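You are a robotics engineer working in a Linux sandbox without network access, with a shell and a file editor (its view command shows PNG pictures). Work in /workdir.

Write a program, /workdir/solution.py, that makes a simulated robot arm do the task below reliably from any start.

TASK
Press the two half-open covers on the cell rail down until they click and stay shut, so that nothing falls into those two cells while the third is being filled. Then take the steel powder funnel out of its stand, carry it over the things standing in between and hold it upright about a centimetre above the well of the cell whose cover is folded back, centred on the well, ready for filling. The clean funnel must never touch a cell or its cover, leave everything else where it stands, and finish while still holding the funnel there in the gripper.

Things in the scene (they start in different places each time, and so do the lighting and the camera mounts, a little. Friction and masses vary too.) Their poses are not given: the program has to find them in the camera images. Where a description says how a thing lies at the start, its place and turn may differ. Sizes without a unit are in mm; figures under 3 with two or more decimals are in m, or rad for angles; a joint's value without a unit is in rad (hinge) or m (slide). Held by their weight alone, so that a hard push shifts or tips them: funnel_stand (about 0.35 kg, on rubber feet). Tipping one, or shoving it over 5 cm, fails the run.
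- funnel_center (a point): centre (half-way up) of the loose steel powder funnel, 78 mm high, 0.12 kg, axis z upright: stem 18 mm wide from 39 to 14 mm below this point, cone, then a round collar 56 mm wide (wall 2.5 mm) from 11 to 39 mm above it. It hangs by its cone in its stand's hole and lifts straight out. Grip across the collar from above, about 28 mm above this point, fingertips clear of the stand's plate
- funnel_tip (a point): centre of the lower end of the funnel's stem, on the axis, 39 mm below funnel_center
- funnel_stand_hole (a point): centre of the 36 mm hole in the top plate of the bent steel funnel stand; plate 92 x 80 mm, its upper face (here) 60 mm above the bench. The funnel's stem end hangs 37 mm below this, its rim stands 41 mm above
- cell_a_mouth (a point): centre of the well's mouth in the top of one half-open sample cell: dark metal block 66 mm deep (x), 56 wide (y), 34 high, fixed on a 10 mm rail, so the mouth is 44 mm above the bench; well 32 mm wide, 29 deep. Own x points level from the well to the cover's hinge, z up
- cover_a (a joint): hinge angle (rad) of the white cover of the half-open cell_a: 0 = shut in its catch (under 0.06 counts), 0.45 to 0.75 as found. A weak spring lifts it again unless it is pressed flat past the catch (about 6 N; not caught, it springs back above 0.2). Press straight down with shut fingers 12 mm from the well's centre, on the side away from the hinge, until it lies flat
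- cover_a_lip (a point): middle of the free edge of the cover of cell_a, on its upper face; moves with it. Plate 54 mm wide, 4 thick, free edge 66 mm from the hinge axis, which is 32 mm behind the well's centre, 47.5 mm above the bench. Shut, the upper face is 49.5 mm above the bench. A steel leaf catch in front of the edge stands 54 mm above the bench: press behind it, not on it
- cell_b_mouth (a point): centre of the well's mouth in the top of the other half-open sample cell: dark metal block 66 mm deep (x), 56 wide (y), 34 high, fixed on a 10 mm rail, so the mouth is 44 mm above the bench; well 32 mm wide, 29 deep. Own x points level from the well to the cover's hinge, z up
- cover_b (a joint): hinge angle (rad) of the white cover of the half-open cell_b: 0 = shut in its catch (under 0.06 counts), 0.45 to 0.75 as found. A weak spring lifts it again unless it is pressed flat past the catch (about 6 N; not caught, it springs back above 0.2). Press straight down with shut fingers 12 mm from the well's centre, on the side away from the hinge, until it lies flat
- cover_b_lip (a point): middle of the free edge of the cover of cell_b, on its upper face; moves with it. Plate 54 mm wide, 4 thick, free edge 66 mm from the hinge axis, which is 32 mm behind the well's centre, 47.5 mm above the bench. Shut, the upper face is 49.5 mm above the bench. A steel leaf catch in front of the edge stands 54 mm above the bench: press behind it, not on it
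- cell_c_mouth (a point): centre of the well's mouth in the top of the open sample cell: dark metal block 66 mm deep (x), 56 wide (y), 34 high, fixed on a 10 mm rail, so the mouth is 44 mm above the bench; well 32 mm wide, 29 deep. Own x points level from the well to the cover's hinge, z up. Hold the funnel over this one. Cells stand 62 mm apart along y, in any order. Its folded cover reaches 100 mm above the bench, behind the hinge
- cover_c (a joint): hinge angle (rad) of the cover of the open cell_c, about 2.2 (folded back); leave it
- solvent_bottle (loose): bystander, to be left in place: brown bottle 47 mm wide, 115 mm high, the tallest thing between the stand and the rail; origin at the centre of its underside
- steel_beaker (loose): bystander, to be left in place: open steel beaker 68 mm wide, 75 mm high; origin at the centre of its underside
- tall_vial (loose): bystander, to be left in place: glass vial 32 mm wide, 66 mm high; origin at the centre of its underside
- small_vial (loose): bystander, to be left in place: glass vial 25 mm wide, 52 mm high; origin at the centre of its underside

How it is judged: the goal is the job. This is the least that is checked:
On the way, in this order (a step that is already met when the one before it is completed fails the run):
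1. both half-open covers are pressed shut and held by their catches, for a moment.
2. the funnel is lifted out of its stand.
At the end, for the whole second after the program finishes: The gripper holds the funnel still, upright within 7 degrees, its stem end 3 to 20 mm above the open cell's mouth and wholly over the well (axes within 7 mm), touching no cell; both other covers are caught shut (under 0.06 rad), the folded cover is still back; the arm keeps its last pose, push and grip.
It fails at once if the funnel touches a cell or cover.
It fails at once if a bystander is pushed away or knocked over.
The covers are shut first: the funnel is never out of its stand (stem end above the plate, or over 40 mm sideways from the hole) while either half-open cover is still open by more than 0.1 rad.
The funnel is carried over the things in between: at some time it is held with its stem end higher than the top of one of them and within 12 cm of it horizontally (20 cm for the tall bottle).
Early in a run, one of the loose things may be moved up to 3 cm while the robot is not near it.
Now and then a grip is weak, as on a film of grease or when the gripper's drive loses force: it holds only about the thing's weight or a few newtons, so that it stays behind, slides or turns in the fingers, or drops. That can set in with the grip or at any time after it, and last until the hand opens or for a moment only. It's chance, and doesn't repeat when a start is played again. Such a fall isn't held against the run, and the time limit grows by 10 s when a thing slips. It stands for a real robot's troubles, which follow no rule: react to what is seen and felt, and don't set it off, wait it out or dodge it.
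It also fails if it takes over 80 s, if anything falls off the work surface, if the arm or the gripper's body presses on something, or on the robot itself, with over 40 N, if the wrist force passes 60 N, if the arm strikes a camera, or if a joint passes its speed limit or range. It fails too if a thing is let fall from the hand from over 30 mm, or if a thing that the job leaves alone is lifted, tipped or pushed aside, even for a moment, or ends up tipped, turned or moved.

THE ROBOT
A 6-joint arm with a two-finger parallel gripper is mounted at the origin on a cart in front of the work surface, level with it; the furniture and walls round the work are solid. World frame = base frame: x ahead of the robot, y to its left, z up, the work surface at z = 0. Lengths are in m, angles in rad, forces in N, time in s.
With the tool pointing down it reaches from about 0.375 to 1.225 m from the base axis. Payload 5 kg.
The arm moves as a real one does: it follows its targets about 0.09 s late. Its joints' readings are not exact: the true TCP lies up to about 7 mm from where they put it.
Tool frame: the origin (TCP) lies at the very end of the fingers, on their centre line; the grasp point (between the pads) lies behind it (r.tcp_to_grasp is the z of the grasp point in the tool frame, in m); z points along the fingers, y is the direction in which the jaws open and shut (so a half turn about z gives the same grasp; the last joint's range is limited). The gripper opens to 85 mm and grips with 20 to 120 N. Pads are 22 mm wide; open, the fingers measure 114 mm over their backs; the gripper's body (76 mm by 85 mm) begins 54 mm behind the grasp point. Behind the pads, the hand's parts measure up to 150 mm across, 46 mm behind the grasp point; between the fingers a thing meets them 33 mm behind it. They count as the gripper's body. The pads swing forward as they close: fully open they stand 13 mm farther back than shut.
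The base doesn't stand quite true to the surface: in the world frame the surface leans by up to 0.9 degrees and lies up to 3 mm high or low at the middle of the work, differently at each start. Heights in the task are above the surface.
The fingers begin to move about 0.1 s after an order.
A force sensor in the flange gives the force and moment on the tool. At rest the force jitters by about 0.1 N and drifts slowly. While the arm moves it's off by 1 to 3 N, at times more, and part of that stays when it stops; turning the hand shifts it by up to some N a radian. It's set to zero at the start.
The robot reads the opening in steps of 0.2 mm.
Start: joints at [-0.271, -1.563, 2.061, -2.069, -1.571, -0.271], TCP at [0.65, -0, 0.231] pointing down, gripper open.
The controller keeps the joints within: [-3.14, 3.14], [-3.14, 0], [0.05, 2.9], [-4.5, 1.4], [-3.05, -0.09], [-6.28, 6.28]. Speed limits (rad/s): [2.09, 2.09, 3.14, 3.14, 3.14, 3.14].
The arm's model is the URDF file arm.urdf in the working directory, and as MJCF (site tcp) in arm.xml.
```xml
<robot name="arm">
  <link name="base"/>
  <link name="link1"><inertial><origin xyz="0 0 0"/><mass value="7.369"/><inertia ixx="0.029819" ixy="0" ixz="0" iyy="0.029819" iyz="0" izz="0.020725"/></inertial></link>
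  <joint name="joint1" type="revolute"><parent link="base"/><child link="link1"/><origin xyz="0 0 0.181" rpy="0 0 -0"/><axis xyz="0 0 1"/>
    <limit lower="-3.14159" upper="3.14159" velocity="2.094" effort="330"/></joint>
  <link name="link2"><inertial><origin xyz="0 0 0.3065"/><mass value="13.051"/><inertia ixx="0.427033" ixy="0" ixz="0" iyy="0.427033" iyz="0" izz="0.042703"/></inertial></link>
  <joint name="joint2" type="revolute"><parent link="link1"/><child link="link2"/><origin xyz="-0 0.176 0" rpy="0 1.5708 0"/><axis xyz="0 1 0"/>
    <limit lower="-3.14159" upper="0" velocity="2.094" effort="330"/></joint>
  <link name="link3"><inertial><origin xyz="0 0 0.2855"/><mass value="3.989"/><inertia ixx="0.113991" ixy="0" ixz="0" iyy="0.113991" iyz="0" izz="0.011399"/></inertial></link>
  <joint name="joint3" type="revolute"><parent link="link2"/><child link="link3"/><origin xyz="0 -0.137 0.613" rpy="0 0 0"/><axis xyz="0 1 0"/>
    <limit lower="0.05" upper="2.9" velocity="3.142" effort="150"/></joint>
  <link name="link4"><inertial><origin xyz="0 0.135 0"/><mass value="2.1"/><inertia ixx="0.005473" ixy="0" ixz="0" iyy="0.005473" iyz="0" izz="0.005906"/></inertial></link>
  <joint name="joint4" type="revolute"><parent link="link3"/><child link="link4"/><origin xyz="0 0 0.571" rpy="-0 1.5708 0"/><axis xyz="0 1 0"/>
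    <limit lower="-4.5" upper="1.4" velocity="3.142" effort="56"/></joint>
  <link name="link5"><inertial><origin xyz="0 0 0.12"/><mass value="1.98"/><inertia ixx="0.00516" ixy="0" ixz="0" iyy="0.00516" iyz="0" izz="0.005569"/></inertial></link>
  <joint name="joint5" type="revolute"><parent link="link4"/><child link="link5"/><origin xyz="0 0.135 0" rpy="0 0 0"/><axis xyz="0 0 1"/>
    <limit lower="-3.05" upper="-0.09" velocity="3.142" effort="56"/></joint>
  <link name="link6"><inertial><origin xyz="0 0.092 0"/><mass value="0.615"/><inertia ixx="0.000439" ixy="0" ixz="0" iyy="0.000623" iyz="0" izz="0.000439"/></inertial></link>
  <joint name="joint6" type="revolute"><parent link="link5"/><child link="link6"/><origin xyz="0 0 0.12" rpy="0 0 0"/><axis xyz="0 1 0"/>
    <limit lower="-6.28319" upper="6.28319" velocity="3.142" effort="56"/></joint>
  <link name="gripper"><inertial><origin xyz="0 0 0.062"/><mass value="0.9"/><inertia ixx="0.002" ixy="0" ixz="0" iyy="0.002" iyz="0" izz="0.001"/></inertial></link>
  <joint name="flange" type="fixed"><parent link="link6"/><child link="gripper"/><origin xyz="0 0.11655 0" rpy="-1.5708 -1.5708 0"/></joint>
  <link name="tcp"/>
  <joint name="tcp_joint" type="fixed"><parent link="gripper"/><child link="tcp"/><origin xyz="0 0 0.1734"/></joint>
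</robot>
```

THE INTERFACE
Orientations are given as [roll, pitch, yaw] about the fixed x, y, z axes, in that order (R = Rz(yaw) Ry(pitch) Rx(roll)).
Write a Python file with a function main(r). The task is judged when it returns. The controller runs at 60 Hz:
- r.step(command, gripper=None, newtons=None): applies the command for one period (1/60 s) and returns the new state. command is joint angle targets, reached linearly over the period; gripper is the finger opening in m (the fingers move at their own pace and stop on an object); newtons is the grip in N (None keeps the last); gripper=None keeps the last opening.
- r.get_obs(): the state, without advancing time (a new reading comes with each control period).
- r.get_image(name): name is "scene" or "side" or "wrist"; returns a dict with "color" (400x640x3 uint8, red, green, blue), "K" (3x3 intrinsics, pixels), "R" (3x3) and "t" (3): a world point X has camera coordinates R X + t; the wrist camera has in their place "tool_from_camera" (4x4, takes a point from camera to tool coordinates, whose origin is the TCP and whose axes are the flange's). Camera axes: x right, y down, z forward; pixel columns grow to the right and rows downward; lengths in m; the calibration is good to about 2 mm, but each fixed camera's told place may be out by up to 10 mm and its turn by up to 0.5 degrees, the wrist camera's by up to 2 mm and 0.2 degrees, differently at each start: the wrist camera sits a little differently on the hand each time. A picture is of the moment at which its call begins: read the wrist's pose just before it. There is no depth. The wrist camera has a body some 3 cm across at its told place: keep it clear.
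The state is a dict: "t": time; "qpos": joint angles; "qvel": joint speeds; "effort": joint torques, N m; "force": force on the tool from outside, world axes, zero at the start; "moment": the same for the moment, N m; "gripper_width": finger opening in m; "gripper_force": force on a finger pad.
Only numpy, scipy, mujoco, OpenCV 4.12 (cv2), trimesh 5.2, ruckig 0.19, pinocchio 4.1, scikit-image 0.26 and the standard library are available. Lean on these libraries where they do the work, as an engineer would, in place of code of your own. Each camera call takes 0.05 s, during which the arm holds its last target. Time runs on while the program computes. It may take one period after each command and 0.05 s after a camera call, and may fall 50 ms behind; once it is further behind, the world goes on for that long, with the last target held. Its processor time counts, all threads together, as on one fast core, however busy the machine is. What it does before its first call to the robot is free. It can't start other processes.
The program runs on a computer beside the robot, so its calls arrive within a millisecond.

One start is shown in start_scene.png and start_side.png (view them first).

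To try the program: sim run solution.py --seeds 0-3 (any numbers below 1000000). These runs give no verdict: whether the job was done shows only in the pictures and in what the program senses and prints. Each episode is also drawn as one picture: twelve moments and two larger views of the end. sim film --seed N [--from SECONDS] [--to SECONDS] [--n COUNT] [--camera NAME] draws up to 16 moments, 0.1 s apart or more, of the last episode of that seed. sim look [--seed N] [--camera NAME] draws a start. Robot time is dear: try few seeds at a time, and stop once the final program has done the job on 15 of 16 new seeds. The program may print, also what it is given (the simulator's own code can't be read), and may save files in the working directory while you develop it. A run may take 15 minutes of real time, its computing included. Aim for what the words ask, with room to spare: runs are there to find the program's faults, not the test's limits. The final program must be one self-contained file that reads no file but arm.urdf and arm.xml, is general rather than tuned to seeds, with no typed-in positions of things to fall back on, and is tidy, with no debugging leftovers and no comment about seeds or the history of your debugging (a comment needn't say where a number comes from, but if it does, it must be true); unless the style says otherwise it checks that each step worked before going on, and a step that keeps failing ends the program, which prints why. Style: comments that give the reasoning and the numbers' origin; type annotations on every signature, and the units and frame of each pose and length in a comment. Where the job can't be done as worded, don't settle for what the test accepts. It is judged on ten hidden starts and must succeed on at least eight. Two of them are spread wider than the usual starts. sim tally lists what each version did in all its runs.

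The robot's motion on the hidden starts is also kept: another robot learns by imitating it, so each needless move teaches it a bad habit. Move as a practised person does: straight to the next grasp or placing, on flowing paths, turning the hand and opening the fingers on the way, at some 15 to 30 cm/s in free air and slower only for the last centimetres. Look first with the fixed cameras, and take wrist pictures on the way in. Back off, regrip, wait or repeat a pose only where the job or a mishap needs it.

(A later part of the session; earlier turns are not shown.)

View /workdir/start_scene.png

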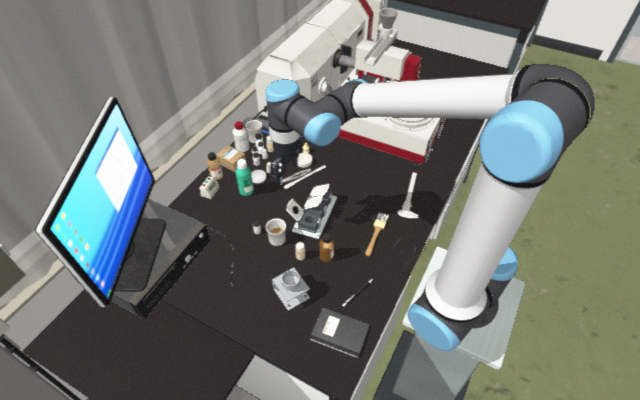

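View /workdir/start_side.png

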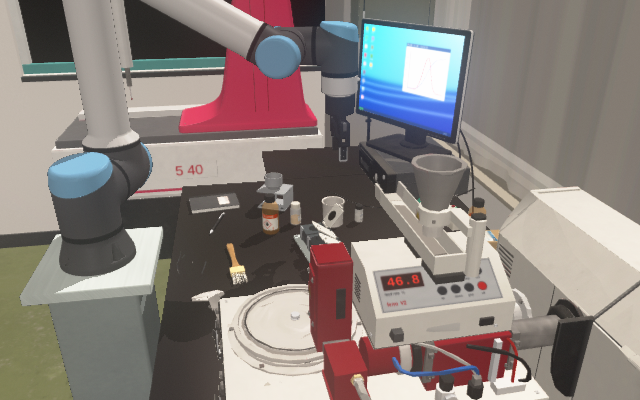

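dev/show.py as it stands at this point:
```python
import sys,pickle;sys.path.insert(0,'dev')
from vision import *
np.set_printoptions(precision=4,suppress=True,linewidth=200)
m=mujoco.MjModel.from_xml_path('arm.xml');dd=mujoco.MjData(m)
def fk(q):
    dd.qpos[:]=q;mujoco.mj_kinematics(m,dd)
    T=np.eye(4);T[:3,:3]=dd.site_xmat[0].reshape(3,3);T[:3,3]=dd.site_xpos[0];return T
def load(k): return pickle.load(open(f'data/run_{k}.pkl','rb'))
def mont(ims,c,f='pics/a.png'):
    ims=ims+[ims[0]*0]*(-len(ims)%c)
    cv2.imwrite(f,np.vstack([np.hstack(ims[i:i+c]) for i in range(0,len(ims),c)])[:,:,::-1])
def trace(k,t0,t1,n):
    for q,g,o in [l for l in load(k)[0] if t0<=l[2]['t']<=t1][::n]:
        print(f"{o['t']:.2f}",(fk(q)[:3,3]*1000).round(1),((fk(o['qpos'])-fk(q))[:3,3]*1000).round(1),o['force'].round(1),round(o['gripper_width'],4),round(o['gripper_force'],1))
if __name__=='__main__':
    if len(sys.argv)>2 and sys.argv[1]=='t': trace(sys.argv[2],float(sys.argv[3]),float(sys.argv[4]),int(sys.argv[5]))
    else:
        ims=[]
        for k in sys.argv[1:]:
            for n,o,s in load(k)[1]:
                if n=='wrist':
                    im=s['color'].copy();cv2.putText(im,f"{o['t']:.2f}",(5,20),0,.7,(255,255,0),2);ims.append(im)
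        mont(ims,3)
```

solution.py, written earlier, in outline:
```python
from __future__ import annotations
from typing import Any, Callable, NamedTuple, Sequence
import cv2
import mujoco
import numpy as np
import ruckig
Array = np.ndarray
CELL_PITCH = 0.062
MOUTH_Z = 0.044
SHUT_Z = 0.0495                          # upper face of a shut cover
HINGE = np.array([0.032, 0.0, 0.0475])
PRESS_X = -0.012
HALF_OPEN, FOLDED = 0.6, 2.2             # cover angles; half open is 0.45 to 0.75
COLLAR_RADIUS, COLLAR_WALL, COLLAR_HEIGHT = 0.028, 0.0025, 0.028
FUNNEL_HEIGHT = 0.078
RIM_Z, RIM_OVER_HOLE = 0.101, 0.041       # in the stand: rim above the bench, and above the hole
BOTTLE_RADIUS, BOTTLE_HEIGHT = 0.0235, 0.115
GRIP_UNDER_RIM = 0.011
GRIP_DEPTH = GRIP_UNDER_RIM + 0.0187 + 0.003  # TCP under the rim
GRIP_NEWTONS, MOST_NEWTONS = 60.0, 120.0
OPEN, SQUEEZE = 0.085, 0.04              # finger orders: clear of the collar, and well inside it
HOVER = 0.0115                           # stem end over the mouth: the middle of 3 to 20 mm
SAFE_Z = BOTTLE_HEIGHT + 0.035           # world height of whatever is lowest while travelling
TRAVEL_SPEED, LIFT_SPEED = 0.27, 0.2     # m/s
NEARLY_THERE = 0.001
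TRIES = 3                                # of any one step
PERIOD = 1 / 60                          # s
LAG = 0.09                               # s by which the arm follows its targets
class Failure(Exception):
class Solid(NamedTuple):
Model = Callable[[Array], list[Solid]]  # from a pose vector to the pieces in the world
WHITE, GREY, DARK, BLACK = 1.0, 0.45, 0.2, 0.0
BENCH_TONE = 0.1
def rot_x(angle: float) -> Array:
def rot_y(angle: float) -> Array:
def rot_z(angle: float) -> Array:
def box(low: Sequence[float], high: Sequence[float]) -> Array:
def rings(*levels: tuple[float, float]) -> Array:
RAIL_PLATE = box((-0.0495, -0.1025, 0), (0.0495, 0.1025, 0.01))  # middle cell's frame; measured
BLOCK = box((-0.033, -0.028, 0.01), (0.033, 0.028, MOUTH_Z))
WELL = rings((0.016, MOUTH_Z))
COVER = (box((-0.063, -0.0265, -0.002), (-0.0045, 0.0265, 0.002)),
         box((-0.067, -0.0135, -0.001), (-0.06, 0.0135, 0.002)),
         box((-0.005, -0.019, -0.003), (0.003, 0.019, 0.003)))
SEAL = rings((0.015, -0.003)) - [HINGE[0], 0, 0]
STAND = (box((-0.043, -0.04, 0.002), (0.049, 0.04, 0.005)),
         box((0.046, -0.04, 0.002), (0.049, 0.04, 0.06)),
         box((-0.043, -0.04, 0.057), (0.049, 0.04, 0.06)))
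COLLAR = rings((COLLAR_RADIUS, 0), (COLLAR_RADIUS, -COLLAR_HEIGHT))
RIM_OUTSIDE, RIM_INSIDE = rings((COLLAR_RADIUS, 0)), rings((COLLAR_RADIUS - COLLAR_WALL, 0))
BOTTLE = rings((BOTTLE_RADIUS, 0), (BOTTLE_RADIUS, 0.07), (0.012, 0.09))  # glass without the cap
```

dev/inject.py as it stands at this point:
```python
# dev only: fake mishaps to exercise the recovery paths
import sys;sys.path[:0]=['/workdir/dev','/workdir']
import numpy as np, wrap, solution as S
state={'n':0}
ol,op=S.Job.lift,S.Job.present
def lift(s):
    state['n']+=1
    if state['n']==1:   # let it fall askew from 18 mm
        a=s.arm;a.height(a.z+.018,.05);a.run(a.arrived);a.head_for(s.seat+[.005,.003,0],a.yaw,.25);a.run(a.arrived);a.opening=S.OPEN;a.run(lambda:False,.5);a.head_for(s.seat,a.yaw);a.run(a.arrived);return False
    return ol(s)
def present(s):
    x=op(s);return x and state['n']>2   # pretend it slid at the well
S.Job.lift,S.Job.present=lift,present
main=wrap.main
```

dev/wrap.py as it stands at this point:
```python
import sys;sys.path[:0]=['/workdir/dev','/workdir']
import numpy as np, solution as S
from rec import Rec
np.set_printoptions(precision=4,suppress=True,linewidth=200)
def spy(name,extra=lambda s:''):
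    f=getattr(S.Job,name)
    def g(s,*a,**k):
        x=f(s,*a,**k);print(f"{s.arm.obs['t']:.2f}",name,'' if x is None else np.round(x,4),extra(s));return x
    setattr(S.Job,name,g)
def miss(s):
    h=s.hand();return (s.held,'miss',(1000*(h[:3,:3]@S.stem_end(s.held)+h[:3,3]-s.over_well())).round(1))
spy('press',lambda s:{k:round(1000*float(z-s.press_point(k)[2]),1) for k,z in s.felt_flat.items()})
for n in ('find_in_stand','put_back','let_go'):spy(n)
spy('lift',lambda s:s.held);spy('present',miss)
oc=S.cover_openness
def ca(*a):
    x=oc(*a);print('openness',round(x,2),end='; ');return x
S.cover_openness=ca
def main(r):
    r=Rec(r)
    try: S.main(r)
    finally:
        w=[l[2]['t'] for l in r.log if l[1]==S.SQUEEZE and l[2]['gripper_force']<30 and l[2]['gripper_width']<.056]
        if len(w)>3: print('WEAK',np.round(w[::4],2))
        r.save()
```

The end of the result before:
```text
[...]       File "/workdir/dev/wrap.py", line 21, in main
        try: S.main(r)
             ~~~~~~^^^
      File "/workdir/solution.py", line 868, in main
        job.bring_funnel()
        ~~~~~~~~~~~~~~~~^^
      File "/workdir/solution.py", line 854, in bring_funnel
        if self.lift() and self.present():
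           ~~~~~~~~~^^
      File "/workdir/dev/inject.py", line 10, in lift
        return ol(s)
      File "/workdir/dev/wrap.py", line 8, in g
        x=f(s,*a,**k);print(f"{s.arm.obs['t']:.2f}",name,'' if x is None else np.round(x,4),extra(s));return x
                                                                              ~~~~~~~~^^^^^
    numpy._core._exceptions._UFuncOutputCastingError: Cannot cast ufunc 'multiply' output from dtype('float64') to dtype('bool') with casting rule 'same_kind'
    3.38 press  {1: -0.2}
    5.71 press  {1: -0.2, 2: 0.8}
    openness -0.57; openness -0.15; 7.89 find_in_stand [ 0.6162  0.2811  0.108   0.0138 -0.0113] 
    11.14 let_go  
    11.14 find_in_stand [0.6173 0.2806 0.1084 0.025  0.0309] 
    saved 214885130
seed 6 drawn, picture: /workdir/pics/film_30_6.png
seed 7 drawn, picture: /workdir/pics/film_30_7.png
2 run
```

```bash
cd /workdir; sed -i 's/np.round(x,4)/x/' dev/wrap.py
cat > dev/inject.py <<'E'
# dev only: fake mishaps to exercise the recovery paths
import sys;sys.path[:0]=['/workdir/dev','/workdir']
import numpy as np, wrap, solution as S
state={'n':0}
og,op=S.Job.grasp,S.Job.present
def grasp(s,f):
    state['n']+=1
    if state['n']>1: return og(s,f)
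    a=s.arm;h=a.head_for
    a.head_for=lambda p,y,pitch=0:h(p+S.rot_z(y)@[-.004,0,0],y,.22)   # it ends up turned in the fingers
    x=og(s,f);del a.head_for;a.height(a.z+.05);a.run(a.arrived);return x
def present(s):
    x=op(s);s.arm.look('side');return x and state['n']>1   # pretend it slid at the well
S.Job.grasp,S.Job.present=grasp,present
main=wrap.main
E
sim run dev/inject.py --seeds 9; sim run dev/wrap.py --seeds 16-23 | grep -v drawn
```

```text
seed 9: ran (22.53 s, 0.25 s of it while the program computed)
  peaks (forces smoothed over 0.04 s; joint_speed as a share of its limit): {'wrist_N': 16.2, 'joint_speed': 0.26}
  printed:
    3.03 press  {1: 0.9}
    5.37 press  {1: 0.9, 2: 0.3}
    openness -0.58; openness -0.03; 7.32 find_in_stand [ 0.5816  0.1959  0.0999 -0.0023  0.0086] 
    9.58 lift True [-0.0032 -0.0014  0.0326  0.     -0.1926]
    12.22 present True (array([-0.0035, -0.0013,  0.0329,  0.    , -0.2181]), 'miss', array([ 0.5, -0.5, -0.7]))
    16.43 put_back  
    16.73 let_go  
    16.73 find_in_stand [ 0.581   0.1957  0.1008 -0.013  -0.0012] 
    18.52 lift True [ 0.0004 -0.0013  0.0313  0.     -0.0002]
    21.13 present True (array([ 0.0004, -0.0013,  0.0312,  0.    ,  0.0013]), 'miss', array([-0.1, -0.3, -0.2]))
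    saved 214964196
seed 9 drawn, picture: /workdir/pics/film_31_9.png
1 run
seed 16: ran (13.79 s, 0.33 s of it while the program computed)
  peaks (forces smoothed over 0.04 s; joint_speed as a share of its limit): {'wrist_N': 18.15, 'joint_speed': 0.4}
  printed:
    3.09 press  {1: -0.5}
    5.54 press  {1: -0.5, 2: -0.9}
    openness -0.47; openness 0.05; 7.76 find_in_stand [ 0.6371  0.3261  0.104  -0.0086 -0.0051] 
    9.61 lift True [ 0.0002 -0.0002  0.0324  0.     -0.0016]
    12.44 present True (array([ 0.0002, -0.0002,  0.0324,  0.    ,  0.0007]), 'miss', array([-0.8,  0.3, -0.4]))
    saved 215010635
seed 17: ran (16.39 s, 0.29 s of it while the program computed)
  peaks (forces smoothed over 0.04 s; joint_speed as a share of its limit): {'wrist_N': 15.63, 'joint_speed': 0.24}
  printed:
    4.08 press  {0: -1.3}
    6.71 press  {0: -1.3, 2: -0.1}
    openness -0.85; openness -0.05; 9.74 find_in_stand [ 0.5673  0.2915  0.1083  0.0099 -0.0116] 
    11.56 lift True [-0.0002 -0.0002  0.032   0.     -0.002 ]
    15.04 present True (array([-0.0002, -0.0002,  0.0319,  0.    , -0.0018]), 'miss', array([ 0.1, -0.1, -0.2]))
    saved 215010952
seed 18: ran (13.97 s, 0.26 s of it while the program computed)
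  peaks (forces smoothed over 0.04 s; joint_speed as a share of its limit): {'wrist_N': 19.29, 'joint_speed': 0.3}
  printed:
    3.46 press  {0: -1.2}
    6.17 press  {0: -1.2, 2: -1.3}
    openness -0.88; openness -0.13; 8.24 find_in_stand [ 0.4606  0.2598  0.1034  0.0079 -0.0092] 
    10.11 lift True [ 0.0001 -0.0009  0.033   0.     -0.0135]
    12.62 present True (array([-0.0001, -0.0009,  0.0329,  0.    , -0.0122]), 'miss', array([-0.4, -0.2,  0.2]))
    saved 215012778
seed 19: ran (15.13 s, 0.18 s of it while the program computed)
  peaks (forces smoothed over 0.04 s; joint_speed as a share of its limit): {'wrist_N': 15.53, 'joint_speed': 0.25}
  printed:
    3.57 press  {0: -0.9}
    6.20 press  {0: -0.9, 2: -0.2}
    openness -0.88; openness -0.04; 8.80 find_in_stand [0.5551 0.3052 0.102  0.02   0.0184] 
    10.68 lift True [ 0.001   0.0003  0.0348  0.     -0.0165]
    13.78 present True (array([ 0.001 ,  0.0003,  0.0349,  0.    , -0.0202]), 'miss', array([ 0.4, -0.5,  0.9]))
    saved 215012181
seed 20: ran (13.77 s, 0.43 s of it while the program computed)
  peaks (forces smoothed over 0.04 s; joint_speed as a share of its limit): {'wrist_N': 17.56, 'joint_speed': 0.54}
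  printed:
    3.60 press  {1: -1.3}
    6.05 press  {1: -1.3, 2: 1.5}
    openness -0.15; openness -0.57; 7.88 find_in_stand [ 0.4388  0.1603  0.0994 -0.0022 -0.0134] 
    9.85 lift True [ 0.0003 -0.0007  0.0323  0.     -0.0083]
    12.42 present True (array([ 0.0003, -0.0007,  0.0323,  0.    , -0.0073]), 'miss', array([-0.5, -0.2,  0.5]))
    saved 215048520
seed 21: ran (13.92 s, 0.3 s of it while the program computed)
  peaks (forces smoothed over 0.04 s; joint_speed as a share of its limit): {'wrist_N': 19.25, 'joint_speed': 0.26}
  printed:
    3.57 press  {0: 0.5}
    5.92 press  {0: 0.5, 1: 0.1}
    openness -0.89; openness -0.03; 8.30 find_in_stand [ 0.6507  0.172   0.1021 -0.0063  0.0001] 
    10.18 lift True [ 0.0001 -0.0005  0.0321  0.      0.0086]
    12.57 present True (array([ 0.0001, -0.0005,  0.0321,  0.    ,  0.0152]), 'miss', array([-0.5, -0. ,  0.3]))
    saved 215045877
seed 22: ran (14.28 s, 0.35 s of it while the program computed)
  peaks (forces smoothed over 0.04 s; joint_speed as a share of its limit): {'wrist_N': 16.23, 'joint_speed': 0.23}
  printed:
    3.40 press  {0: 1.3}
    5.68 press  {0: 1.3, 1: 1.0}
    openness -0.87; openness -0.06; 8.33 find_in_stand [ 0.5411  0.2912  0.0988 -0.0004 -0.0063] 
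    10.27 lift True [-0.     -0.0008  0.0321  0.      0.0027]
    12.93 present True (array([-0.0001, -0.0008,  0.032 ,  0.    ,  0.0022]), 'miss', array([-0.2,  0. ,  0.1]))
    saved 215050604
seed 23: ran (14.22 s, 0.53 s of it while the program computed)
  peaks (forces smoothed over 0.04 s; joint_speed as a share of its limit): {'wrist_N': 16.27, 'joint_speed': 0.28}
  printed:
    3.65 press  {0: 1.3}
    6.22 press  {0: 1.3, 2: 0.6}
    openness -0.75; openness -0.12; 8.38 find_in_stand [ 0.5246  0.25    0.1029 -0.0092 -0.0001] 
    10.27 lift True [ 0.0003 -0.0006  0.033   0.      0.0018]
    12.87 present True (array([ 0.0007, -0.0007,  0.0292,  0.    , -0.0019]), 'miss', array([-0.7,  0.1, -0.3]))
    WEAK [11.7  11.77]
    saved 215051586
8 run
```

```bash
cd /workdir; ls pics | tail -12; python dev/show.py t 215051586 11.5 12.1 2; cat > dev/t11.py <<'E'
import sys,glob;sys.path.insert(0,'.')
import solution as S, numpy as np,cv2
from show import load,fk,mont
ims=[];H=[]
for k in sys.argv[1:]:
    log,sh=load(k);V=[S.make_view(s,fk(o['qpos'])) for n,o,s in sh];v=V[0]
    rail=S.spot_rail(v);st=S.spot_stand(v,rail);b=S.spot_bottle(v)
    im=v.colour.copy()
    P=np.array([fk(l[2]['qpos'])[:3,3] for l in log]);cv2.polylines(im,[v.project(P).round().astype(np.int32)],False,(255,255,0));cv2.circle(im,tuple(v.project(b[None])[0].astype(int)),3,(255,0,0))
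    T=fk(log[-1][0]);print(k,rail[:4],st,b,'yaw',np.arctan2(T[1,0],T[0,0]).round(2))
    ims+=[cv2.resize(im[110:350,200:440],(400,400)),V[-1].colour[:,120:520]]
    t=np.array([l[2]['t'] for l in log]);sp=np.linalg.norm(np.diff(P,axis=0),axis=1)/np.diff(t)
    g=np.full((200,1600,3),255,np.uint8);cv2.polylines(g,[np.c_[t[1:]*100,195-sp*550].astype(np.int32)],False,(0,0,200));cv2.polylines(g,[np.c_[t*100,195-P[:,2]*800].astype(np.int32)],False,(200,0,0));H.append(g)
mont(ims,4);mont(H[:4],1,'pics/b.png')
E
python dev/t11.py 215010635 215010952 215012778 215012181 215048520 215045877 215050604 215051586
```

View /workdir/pics/a.png

View /workdir/pics/b.png

```text
film_30_7.png
film_31_9.png
film_39_16.png
film_39_17.png
film_39_18.png
film_39_19.png
film_39_20.png
film_39_21.png
film_39_22.png
film_39_23.png
look_1.png
look_2.png
11.50 [491.4 -38.5 195.3] [ 2.2 22.  -0.1] [ 0.7 -0.   0.1] 0.0541 63.2
11.53 [490.5 -47.4 195.3] [ 2.2 22.  -0.1] [ 1.6 -0.5 -0.6] 0.0541 63.2
11.57 [489.7 -56.3 195.3] [ 2.2 22.  -0.1] [ 1.2 -1.2 -1.8] 0.0541 63.2
11.60 [488.8 -64.9 195.3] [ 2.2 21.7 -0.1] [ 0.4 -1.7 -0.9] 0.0541 63.2
11.63 [487.9 -73.  195.3] [ 2.2 20.9 -0.1] [ 0.1 -0.1 -1.6] 0.0536 72.6
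11.67 [487.  -80.4 195.3] [ 2.2 19.7 -0.1] [ 1.7 -0.2 -1.2] 0.0538 66.4
11.70 [486.1 -86.9 195.3] [ 2.2 18.  -0.1] [ 0.2  0.7 -1.7] 0.0544 19.4
11.73 [485.3 -92.7 195.3] [ 2.2 16.2 -0.1] [-0.  -0.4 -0.8] 0.0544 11.7
11.77 [484.4 -97.8 195.3] [ 2.2 14.3 -0.1] [ 1.4 -2.1  0.2] 0.0544 10.0
11.80 [ 483.5 -102.   195.3] [ 2.2 12.4 -0. ] [ 0.9 -0.5 -0.1] 0.0525 129.6
11.83 [ 482.6 -105.5  194.9] [ 2.2 10.5  0.3] [ 0.7 -0.4 -0.7] 0.0525 129.5
11.87 [ 481.7 -108.1  194. ] [2.2 8.5 1.1] [ 1.  -0.5 -0.2] 0.0525 129.5
11.90 [ 480.9 -110.   192.6] [2.2 6.6 2.3] [ 0.4 -1.3 -0.3] 0.0525 129.5
11.93 [ 480.1 -111.2  190.9] [2.2 4.6 3.2] [-0.4 -1.1 -0.8] 0.0525 129.5
12.02 [ 479.5 -111.6  189.2] [0.9 1.1 2.3] [-0.6  0.1 -1.8] 0.0525 129.5
12.05 [ 479.  -111.6  187.2] [1.  0.5 3.5] [ 0.   0.5 -1.2] 0.0525 129.5
12.08 [ 478.5 -111.4  184.6] [ 1.2 -0.1  4.9] [0.2 0.2 0.3] 0.0525 129.5
215010635 [ 0.5618 -0.0179  0.      0.1187] [ 0.6419  0.332   0.     -0.1836] [0.515 0.145 0.   ] yaw -0.22
215010952 [ 0.5731 -0.2938  0.      0.0588] [ 0.5814  0.2924  0.     -0.1635] [0.46  0.085 0.   ] yaw 0.07
215012778 [ 0.4725 -0.0612  0.      0.1279] [ 0.4667  0.2594  0.     -0.512 ] [0.49 0.12 0.  ] yaw 0.15
215012181 [ 0.5189 -0.1668  0.     -0.0393] [ 0.5531  0.3034  0.     -0.5263] [0.46 0.09 0.  ] yaw -0.03
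215048520 [ 0.5161 -0.1359  0.     -0.1468] [0.4435 0.1461 0.     0.0157] [0.53 0.05 0.  ] yaw -0.82
215045877 [ 0.492  -0.161   0.      0.0988] [ 0.6601  0.1648  0.     -0.4839] [0.505 0.08  0.   ] yaw 0.11
215050604 [ 0.587  -0.122   0.     -0.2604] [ 0.5348  0.2956  0.     -2.9542] [0.46  0.105 0.   ] yaw -0.26
215051586 [ 0.474  -0.113   0.     -0.0982] [ 0.5255  0.2475  0.     -0.461 ] [0.45  0.125 0.   ] yaw -0.08
```

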